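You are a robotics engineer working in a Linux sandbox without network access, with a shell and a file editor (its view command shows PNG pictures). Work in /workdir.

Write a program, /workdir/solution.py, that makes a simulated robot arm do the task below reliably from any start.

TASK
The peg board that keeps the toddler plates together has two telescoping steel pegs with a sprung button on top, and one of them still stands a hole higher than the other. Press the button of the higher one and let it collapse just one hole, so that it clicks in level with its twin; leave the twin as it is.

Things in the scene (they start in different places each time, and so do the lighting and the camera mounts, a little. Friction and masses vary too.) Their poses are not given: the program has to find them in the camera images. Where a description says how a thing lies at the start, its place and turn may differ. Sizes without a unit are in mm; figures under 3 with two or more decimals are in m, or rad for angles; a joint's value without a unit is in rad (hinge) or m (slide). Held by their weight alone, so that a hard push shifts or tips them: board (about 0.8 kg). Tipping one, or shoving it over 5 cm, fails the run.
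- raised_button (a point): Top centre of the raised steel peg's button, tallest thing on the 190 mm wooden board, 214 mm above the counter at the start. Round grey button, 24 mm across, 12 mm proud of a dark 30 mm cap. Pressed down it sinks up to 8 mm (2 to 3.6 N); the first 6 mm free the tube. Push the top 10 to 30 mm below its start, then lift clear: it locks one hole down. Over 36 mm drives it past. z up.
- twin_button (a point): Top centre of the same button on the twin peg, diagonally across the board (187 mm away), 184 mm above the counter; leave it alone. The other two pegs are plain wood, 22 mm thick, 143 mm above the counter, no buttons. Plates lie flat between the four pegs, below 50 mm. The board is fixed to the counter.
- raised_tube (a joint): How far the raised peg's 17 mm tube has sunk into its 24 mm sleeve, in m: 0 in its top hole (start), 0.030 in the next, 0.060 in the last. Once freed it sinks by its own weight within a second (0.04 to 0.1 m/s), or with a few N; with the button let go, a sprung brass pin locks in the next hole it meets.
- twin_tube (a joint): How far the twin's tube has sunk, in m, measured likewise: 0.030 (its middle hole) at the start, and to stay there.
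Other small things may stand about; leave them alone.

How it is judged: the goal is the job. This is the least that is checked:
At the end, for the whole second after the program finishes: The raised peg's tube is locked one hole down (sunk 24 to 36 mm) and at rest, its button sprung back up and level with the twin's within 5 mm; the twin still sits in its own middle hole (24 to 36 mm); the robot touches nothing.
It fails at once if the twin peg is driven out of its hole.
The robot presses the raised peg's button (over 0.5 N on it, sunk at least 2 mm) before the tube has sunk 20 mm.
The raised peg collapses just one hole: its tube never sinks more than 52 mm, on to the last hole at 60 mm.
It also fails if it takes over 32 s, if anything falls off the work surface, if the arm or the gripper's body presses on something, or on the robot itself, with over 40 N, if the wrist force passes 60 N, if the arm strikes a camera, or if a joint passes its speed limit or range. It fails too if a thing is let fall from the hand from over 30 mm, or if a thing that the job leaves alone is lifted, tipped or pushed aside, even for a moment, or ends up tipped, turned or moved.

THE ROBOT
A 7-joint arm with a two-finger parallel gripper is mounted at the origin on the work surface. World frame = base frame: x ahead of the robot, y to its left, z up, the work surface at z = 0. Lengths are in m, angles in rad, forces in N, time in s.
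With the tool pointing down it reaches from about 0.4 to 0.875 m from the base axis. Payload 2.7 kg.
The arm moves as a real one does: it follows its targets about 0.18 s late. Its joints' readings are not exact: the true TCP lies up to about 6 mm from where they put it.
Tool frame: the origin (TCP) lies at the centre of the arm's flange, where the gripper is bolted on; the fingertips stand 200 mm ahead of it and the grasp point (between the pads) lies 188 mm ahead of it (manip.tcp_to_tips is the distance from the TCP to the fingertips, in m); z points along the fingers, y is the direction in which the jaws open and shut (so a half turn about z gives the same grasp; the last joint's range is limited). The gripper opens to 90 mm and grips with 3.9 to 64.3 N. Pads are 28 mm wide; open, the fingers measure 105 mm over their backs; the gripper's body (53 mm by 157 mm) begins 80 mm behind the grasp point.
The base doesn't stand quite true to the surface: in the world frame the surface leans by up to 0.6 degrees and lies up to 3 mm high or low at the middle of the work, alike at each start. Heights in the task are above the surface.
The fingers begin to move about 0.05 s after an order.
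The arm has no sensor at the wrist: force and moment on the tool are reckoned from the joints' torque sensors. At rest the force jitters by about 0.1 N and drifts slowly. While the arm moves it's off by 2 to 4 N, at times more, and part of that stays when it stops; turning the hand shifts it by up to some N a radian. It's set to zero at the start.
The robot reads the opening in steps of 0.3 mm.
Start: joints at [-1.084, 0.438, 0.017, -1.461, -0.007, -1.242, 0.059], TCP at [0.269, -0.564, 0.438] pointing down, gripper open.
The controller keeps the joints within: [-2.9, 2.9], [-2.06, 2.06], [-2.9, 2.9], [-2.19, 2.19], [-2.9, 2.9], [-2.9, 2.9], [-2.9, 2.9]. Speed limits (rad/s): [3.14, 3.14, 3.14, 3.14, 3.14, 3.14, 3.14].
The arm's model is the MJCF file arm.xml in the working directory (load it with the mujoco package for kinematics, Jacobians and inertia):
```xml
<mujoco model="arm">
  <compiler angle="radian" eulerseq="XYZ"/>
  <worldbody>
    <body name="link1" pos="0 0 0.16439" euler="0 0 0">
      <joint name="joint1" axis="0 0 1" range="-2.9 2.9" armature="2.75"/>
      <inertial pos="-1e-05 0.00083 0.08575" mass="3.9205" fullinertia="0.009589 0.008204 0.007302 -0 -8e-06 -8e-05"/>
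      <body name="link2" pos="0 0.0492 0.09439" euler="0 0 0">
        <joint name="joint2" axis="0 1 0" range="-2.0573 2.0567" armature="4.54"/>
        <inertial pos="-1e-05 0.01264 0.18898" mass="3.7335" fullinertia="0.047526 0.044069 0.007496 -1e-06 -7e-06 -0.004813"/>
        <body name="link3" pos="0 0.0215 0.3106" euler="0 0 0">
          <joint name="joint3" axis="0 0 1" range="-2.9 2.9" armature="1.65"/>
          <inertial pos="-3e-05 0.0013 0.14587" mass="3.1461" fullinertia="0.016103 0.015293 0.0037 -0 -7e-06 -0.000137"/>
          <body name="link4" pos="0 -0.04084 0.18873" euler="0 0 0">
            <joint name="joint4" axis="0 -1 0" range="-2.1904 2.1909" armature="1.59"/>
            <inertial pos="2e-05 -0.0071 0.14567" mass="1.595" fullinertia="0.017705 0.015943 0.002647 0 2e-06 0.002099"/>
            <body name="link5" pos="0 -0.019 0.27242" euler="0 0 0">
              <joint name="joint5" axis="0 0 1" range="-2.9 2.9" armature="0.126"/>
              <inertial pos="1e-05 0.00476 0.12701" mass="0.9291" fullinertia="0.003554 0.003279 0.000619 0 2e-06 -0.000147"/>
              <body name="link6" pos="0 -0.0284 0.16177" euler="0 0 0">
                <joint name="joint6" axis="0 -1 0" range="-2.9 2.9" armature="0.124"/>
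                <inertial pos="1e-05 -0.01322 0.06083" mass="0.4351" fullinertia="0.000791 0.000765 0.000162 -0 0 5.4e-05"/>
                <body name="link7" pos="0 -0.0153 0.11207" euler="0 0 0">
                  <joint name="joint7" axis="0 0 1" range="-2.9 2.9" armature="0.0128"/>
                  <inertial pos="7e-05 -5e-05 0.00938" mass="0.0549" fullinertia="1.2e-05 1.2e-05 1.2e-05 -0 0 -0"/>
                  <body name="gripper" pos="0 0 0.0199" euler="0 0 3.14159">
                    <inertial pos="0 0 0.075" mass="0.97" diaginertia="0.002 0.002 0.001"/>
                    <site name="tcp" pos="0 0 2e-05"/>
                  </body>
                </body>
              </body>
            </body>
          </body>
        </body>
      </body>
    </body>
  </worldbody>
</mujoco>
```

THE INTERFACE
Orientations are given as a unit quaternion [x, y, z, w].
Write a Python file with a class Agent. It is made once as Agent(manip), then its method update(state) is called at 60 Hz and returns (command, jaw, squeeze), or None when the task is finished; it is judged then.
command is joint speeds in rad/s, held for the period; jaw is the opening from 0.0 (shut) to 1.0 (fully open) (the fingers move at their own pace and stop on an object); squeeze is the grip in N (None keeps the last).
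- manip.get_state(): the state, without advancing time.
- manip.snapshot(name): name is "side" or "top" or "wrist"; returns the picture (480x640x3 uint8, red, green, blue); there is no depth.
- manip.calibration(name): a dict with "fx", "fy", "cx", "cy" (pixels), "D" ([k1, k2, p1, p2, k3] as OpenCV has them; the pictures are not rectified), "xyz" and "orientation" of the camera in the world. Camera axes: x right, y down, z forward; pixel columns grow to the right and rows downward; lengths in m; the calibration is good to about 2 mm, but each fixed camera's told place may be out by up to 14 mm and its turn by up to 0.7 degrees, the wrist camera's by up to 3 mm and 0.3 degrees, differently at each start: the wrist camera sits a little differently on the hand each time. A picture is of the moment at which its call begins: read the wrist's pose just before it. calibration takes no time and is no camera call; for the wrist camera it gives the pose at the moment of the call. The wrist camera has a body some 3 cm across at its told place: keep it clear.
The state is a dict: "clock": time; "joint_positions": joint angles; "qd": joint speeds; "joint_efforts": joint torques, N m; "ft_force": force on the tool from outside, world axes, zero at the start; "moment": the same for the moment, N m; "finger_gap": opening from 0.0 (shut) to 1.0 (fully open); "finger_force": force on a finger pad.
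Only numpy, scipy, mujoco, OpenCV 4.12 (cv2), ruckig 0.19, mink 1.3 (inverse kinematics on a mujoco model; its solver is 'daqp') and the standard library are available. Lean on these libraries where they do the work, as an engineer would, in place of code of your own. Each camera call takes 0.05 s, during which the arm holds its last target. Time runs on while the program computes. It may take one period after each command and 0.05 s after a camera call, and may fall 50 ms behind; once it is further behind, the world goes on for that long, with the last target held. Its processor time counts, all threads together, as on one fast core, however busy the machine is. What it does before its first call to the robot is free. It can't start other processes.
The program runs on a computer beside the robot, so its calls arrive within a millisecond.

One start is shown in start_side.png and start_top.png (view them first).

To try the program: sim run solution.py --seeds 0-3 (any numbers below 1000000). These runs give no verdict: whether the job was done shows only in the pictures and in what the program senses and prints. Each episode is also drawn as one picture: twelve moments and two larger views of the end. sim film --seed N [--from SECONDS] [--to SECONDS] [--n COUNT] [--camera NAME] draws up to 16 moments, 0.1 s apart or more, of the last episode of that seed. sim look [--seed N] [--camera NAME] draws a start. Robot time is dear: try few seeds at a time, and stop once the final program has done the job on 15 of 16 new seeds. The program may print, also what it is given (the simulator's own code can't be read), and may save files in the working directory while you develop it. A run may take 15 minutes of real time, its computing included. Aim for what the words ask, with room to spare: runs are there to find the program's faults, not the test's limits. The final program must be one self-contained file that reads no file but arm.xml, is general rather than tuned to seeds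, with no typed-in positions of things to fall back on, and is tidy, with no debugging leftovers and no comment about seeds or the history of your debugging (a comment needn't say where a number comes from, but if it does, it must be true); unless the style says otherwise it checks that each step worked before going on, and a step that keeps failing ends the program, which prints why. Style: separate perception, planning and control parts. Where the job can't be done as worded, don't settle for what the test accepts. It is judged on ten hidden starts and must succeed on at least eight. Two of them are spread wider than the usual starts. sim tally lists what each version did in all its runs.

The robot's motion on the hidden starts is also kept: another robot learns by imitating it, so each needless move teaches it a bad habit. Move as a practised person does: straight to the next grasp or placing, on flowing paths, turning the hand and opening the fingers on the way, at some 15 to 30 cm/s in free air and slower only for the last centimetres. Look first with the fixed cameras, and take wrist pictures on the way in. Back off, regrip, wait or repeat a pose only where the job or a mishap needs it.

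View /workdir/start_side.png

View /workdir/start_top.png

```bash
cd /workdir; ls -la; sim --help; nproc
```

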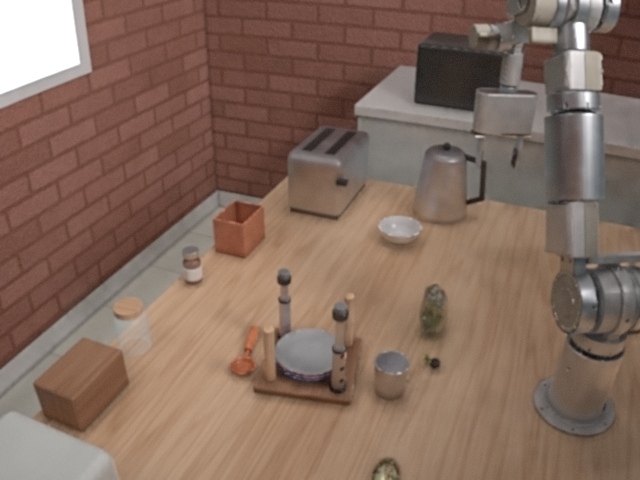

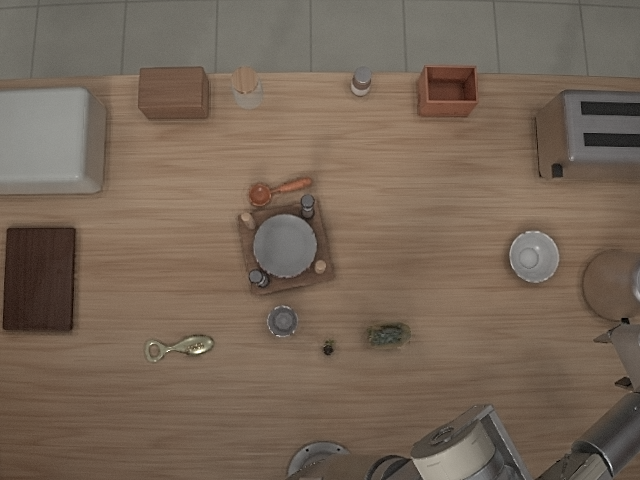

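```text
total 760
drwxr-xr-x  3 agent agent   4096 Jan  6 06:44 .
drwxr-xr-x 23 root  root    4096 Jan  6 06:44 ..
-rw-r--r--  1 agent agent   2393 Jan  1  1970 arm.xml
drwxr-xr-x  2 agent agent   4096 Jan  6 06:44 pics
-rw-r--r--  1 agent agent 373155 Jan  1  1970 start_side.png
-rw-r--r--  1 agent agent 384487 Jan  1  1970 start_top.png
usage: sim [-h] {run,look,film,tally} ...

positional arguments:
  {run,look,film,tally}

options:
  -h, --help            show this help message and exit
4
```

```bash
cd /workdir; ls pics; sim run --help; sim look --help; sim film --help; for s in 0 1; do sim look --seed $s; done; sim look --seed 0 --camera wrist; ls pics
```

```text
usage: sim run [-h] [--seeds SEEDS] [--film] program

positional arguments:
  program

options:
  -h, --help     show this help message and exit
  --seeds SEEDS
  --film
usage: sim look [-h] [--seed SEED] [--camera CAMERA]

options:
  -h, --help       show this help message and exit
  --seed SEED
  --camera CAMERA
usage: sim film [-h] [--seed SEED] [--from START] [--to STOP] [--n N]
                [--camera CAMERA]

options:
  -h, --help       show this help message and exit
  --seed SEED
  --from START
  --to STOP
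  --n N
  --camera CAMERA
picture: /workdir/pics/look_1.png
picture: /workdir/pics/look_2.png
picture: /workdir/pics/look_3.png
look_1.png
look_2.png
look_3.png
```

```bash
cd /workdir; mkdir -p data; cat > grab.py <<'E'
import numpy as np, pickle, time, os, glob
class Agent:
    def __init__(s, manip):
        s.m=manip
        print([a for a in dir(manip) if not a.startswith('_')], manip.tcp_to_tips)
    def update(s, st):
        d={'state':st}
        for c in ('side','top','wrist'):
            d[c]=(s.m.calibration(c), s.m.snapshot(c))
        n=len(glob.glob('data/g*.pkl'))
        pickle.dump(d,open('data/g%d.pkl'%n,'wb'))
        print(n,st,[d[c][0] for c in ('side','top','wrist')])
        return None
E
sim run grab.py --seeds 0-0; ls data pics
```

View /workdir/pics/look_1.png

View /workdir/pics/look_3.png

```text
seed 0: ran (1.45 s)
  peaks (forces smoothed over 0.04 s; joint_speed as a share of its limit): {'wrist_N': 0.03, 'joint_speed': 0.0}
  printed:
    ['PlanningError', 'calibration', 'get_state', 'snapshot', 'tcp_to_tips'] 0.1997
    0 {'clock': 0.0, 'joint_positions': array([-1.08391156,  0.43926643,  0.01655846, -1.46225541, -0.00727871,
           -1.24179835,  0.05850386]), 'qd': array([-0.00260812, -0.00118917, -0.00235671,  0.00051286,  0.00083048,
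            0.00255325,  0.00022958]), 'joint_efforts': array([ 1.38316350e-01, -3.70316170e+01, -9.31003229e-01,  1.13598843e+01,
           -5.26783054e-01, -1.93388132e-02,  6.91756083e-02]), 'ft_force': array([0., 0., 0.]), 'moment': array([-0.00274562, -0.00177597, -0.00412985]), 'finger_force': 0.0, 'finger_gap': 1.0010937500000001} [{'fx': 608.7880074118992, 'fy': 608.7880074118992, 'cx': 316.59843061122814, 'cy': 245.53680116111858, 'D': array([-0.16283511,  0.        ,  0.        ,  0.        ,  0.        ]), 'xyz': array([0.15605942, 0.9266349 , 0.83175511]), 'orientation': array([-0.17368149,  0.85573117, -0.478346  ,  0.09350944])}, {'fx': 606.6176581641167, 'fy': 606.6176581641167, 'cx': 319.1996785909083, 'cy': 230.13623886799928, 'D': array([-0.1346529,  0.       ,  0.       ,  0.       ,  0.       ]), 'xyz': array([0.37983066, 0.01676934, 1.38251338]), 'orientation': array([ 0.70743806, -0.70350478,  0.04925306, -0.04676049])}, {'fx': 421.37260264610325, 'fy': 421.37260264610325, 'cx': 312.2883396931562, 'cy': 245.5414321015651, 'D': array([-0.05509512,  0.        ,  0.        ,  0.        ,  0.        ]), 'xyz': array([ 0.32121295, -0.62375972,  0.41752661]), 'orientation': array([-0.21900973,  0.96694326,  0.12740593, -0.02869126])}]
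1 run
data:
g0.pkl

pics:
look_1.png
look_2.png
look_3.png
```

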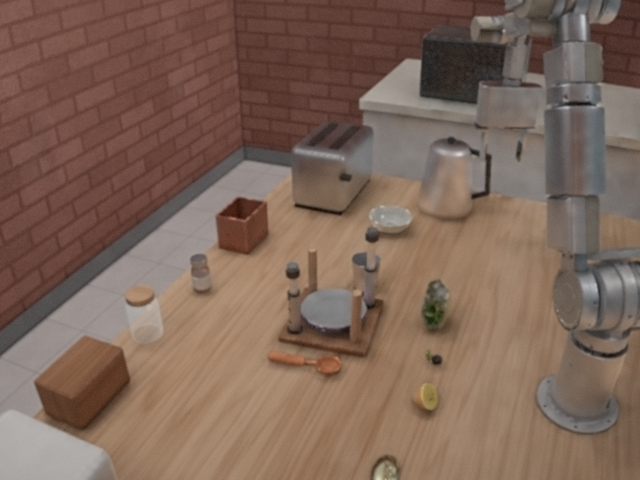

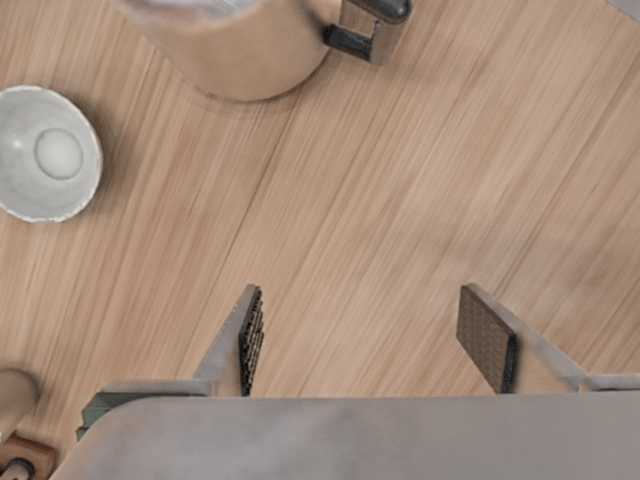

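```bash
cd /workdir; sim run grab.py --seeds 1-11 | grep -c ran; cat > mont.py <<'E'
import pickle,cv2,numpy as np
for c,(x0,y0,w,h) in (('side',(180,170,280,280)),('top',(170,110,280,280))):
    ims=[]
    for i in range(12):
        d=pickle.load(open(f'data/g{i}.pkl','rb'))
        ims.append(cv2.resize(d[c][1][y0:y0+h,x0:x0+w,::-1],None,fx=1.7,fy=1.7,interpolation=cv2.INTER_CUBIC))
        print(c,d[c][0]['xyz'].round(3),d[c][0]['fx'])
    cv2.imwrite(f'pics/m_{c}.png',np.vstack([np.hstack(ims[i:i+4]) for i in (0,4,8)]))
E
python3 mont.py
```

View /workdir/pics/m_side.png

View /workdir/pics/m_top.png

```text
11
side [0.156 0.927 0.832] 608.7880074118992
side [0.173 0.923 0.828] 608.7880074118992
side [0.173 0.945 0.828] 608.7880074118992
side [0.16  0.939 0.838] 608.7880074118992
side [0.149 0.932 0.827] 608.7880074118992
side [0.158 0.922 0.851] 608.7880074118992
side [0.154 0.958 0.824] 608.7880074118992
side [0.147 0.925 0.831] 608.7880074118992
side [0.179 0.94  0.832] 608.7880074118992
side [0.147 0.95  0.827] 608.7880074118992
side [0.166 0.957 0.83 ] 608.7880074118992
side [0.176 0.912 0.845] 608.7880074118992
top [0.38  0.017 1.383] 606.6176581641167
top [0.369 0.04  1.358] 606.6176581641167
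top [0.402 0.005 1.399] 606.6176581641167
top [0.374 0.008 1.368] 606.6176581641167
top [0.388 0.01  1.378] 606.6176581641167
top [0.377 0.017 1.388] 606.6176581641167
top [0.365 0.024 1.361] 606.6176581641167
top [0.352 0.015 1.369] 606.6176581641167
top [0.373 0.028 1.399] 606.6176581641167
top [0.393 0.017 1.379] 606.6176581641167
top [0.37  0.005 1.381] 606.6176581641167
top [0.381 0.018 1.396] 606.6176581641167
```

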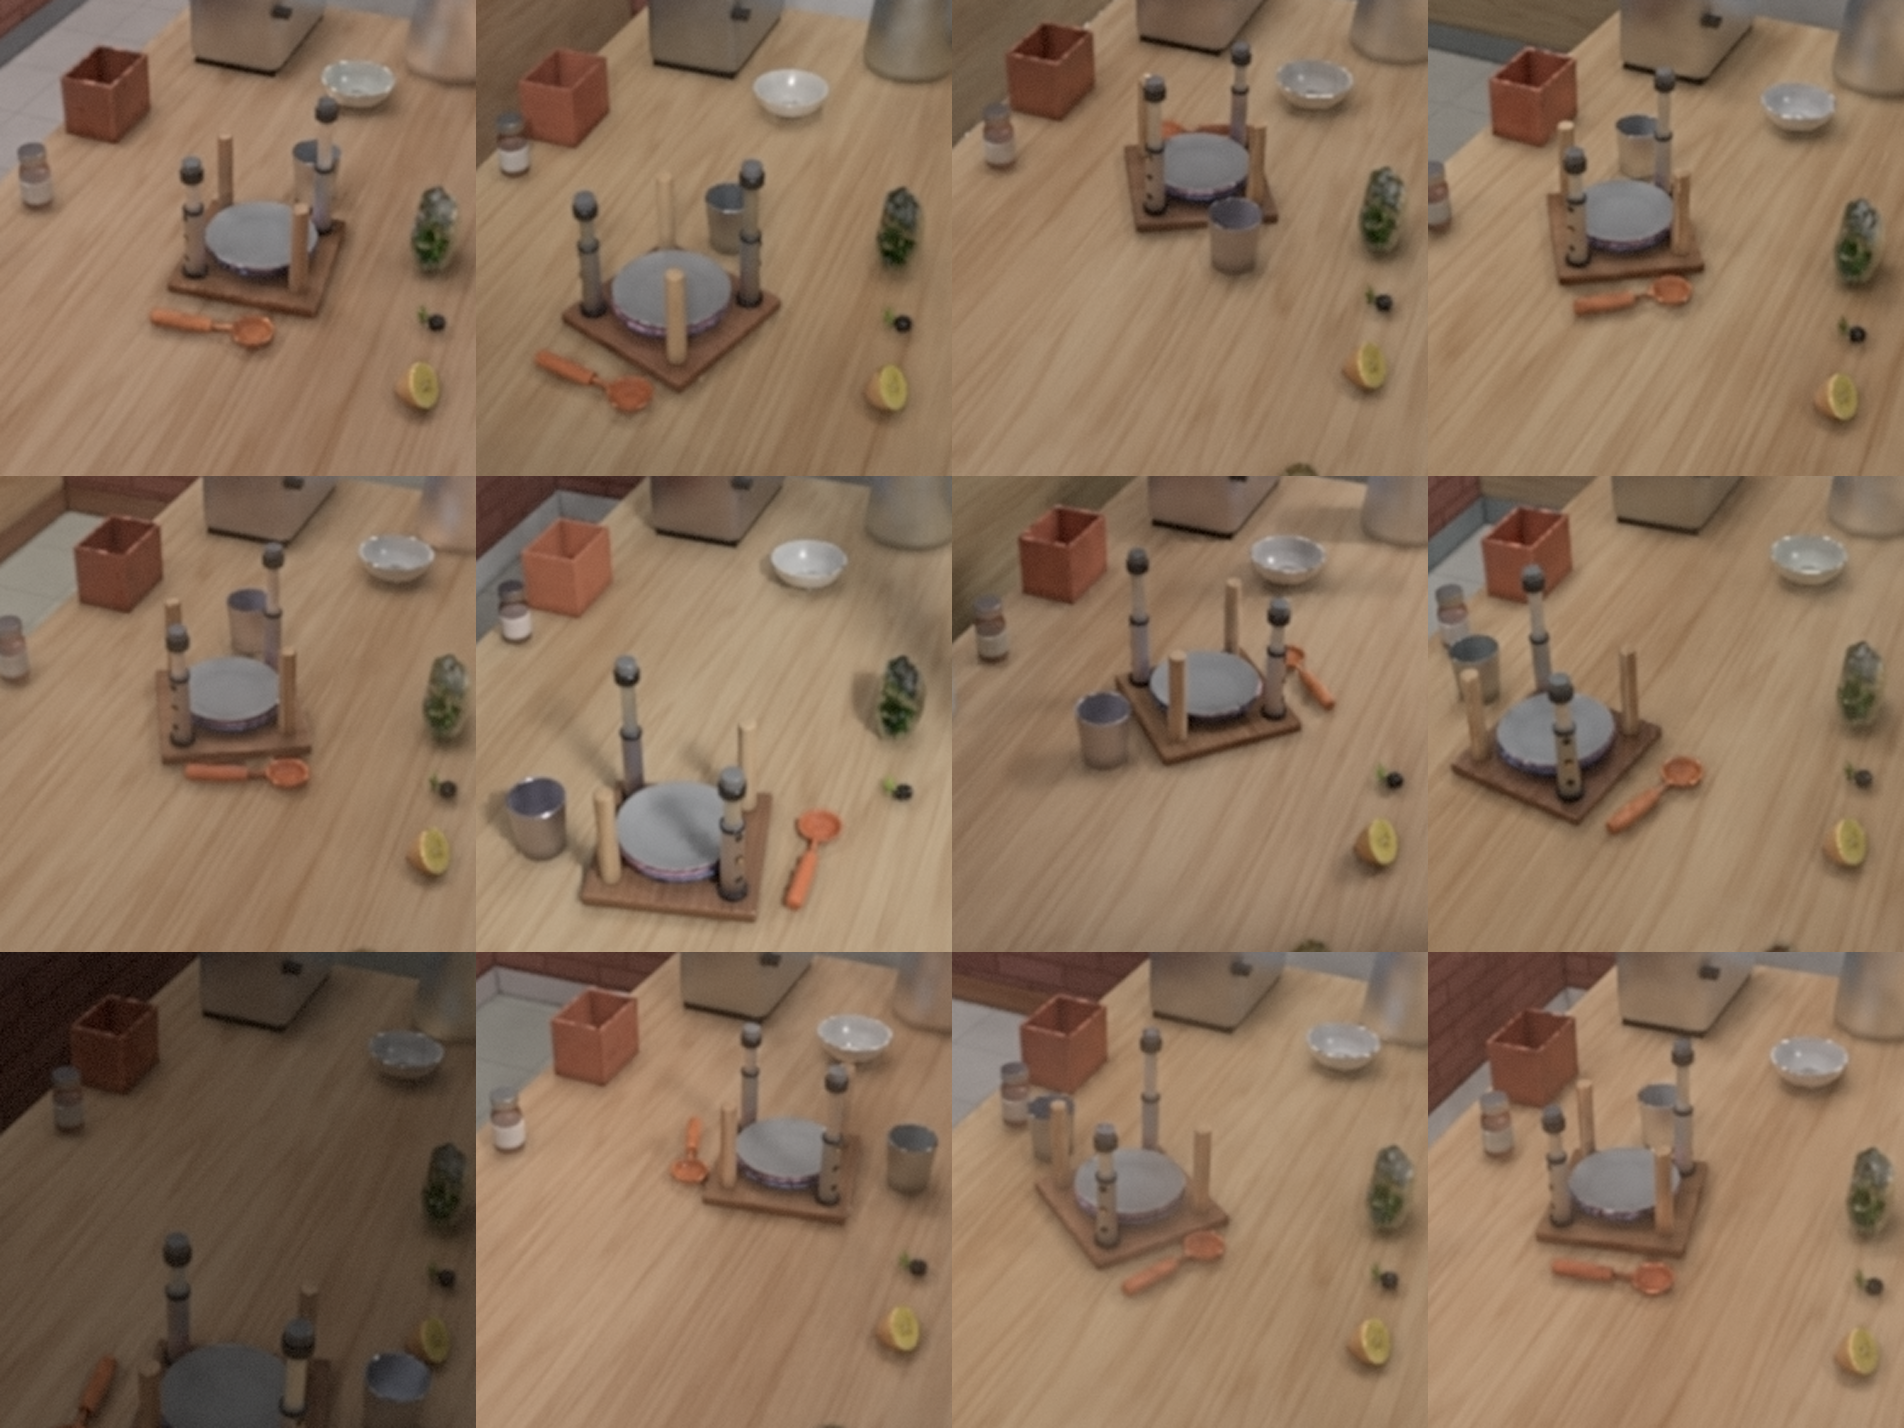

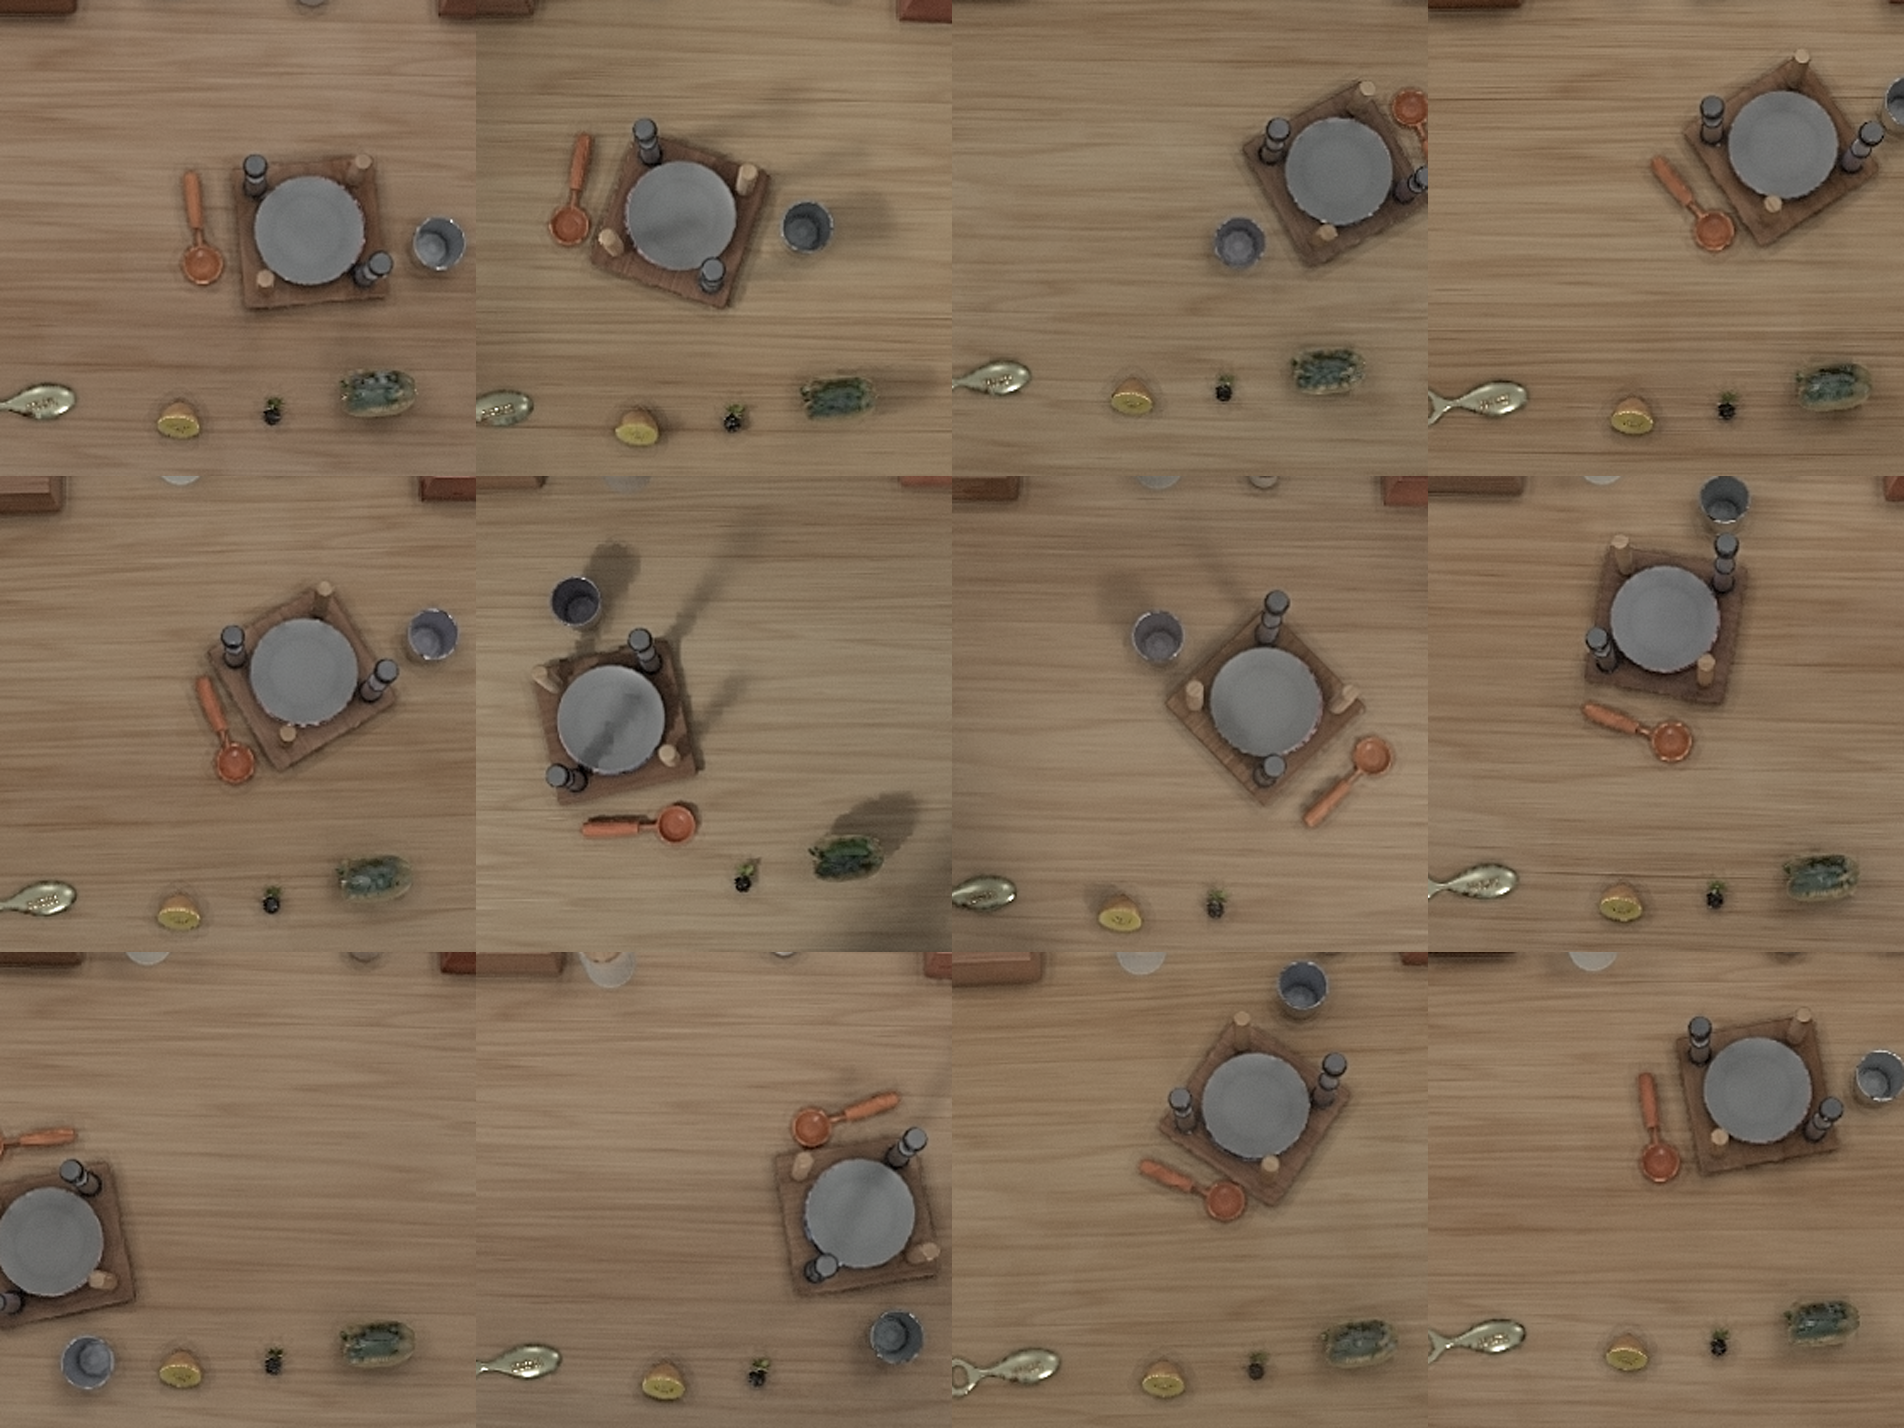

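```bash
cd /workdir; cat > z.py <<'E'
import pickle,cv2,numpy as np
rows=[]
for i in (1,5,8):
    d=pickle.load(open(f'data/g{i}.pkl','rb')); r=[]
    for c in ('side','top'):
        im=cv2.GaussianBlur(d[c][1].astype(np.float32),(0,0),1)+3
        L=np.log(im); w=L[...,0]-L[...,2]; b=L.mean(2)
        mw=np.median(w[200:400,200:450]); mb=np.median(b[200:400,200:450]); print(i,c,mw,mb)
        r+= [np.clip((1-w/mw)*200+30,0,255)[100:480,100:500],np.clip((mb-b)*200+50,0,255)[100:480,100:500]]
    rows.append(np.hstack(r))
cv2.imwrite('pics/f.png',np.vstack(rows))
d=pickle.load(open(f'data/g1.pkl','rb'))
cv2.imwrite('pics/z.png',np.hstack([cv2.resize(d['side'][1][250:410,220:380,::-1],None,fx=5,fy=5,interpolation=cv2.INTER_CUBIC),cv2.resize(d['top'][1][160:320,210:370,::-1],None,fx=5,fy=5,interpolation=cv2.INTER_CUBIC)]))
E
python3 z.py
```

View /workdir/pics/f.png

View /workdir/pics/z.png

```text
1 side 0.44125938 4.8094196
1 top 0.3963399 4.7339873
5 side 0.36161137 4.939067
5 top 0.34065318 4.786369
8 side 0.45719624 4.2898684
8 top 0.38249254 4.724589
[ WARN:0@0.130] global loadsave.cpp:1063 imwrite_ Unsupported depth image for selected encoder is fallbacked to CV_8U.
```

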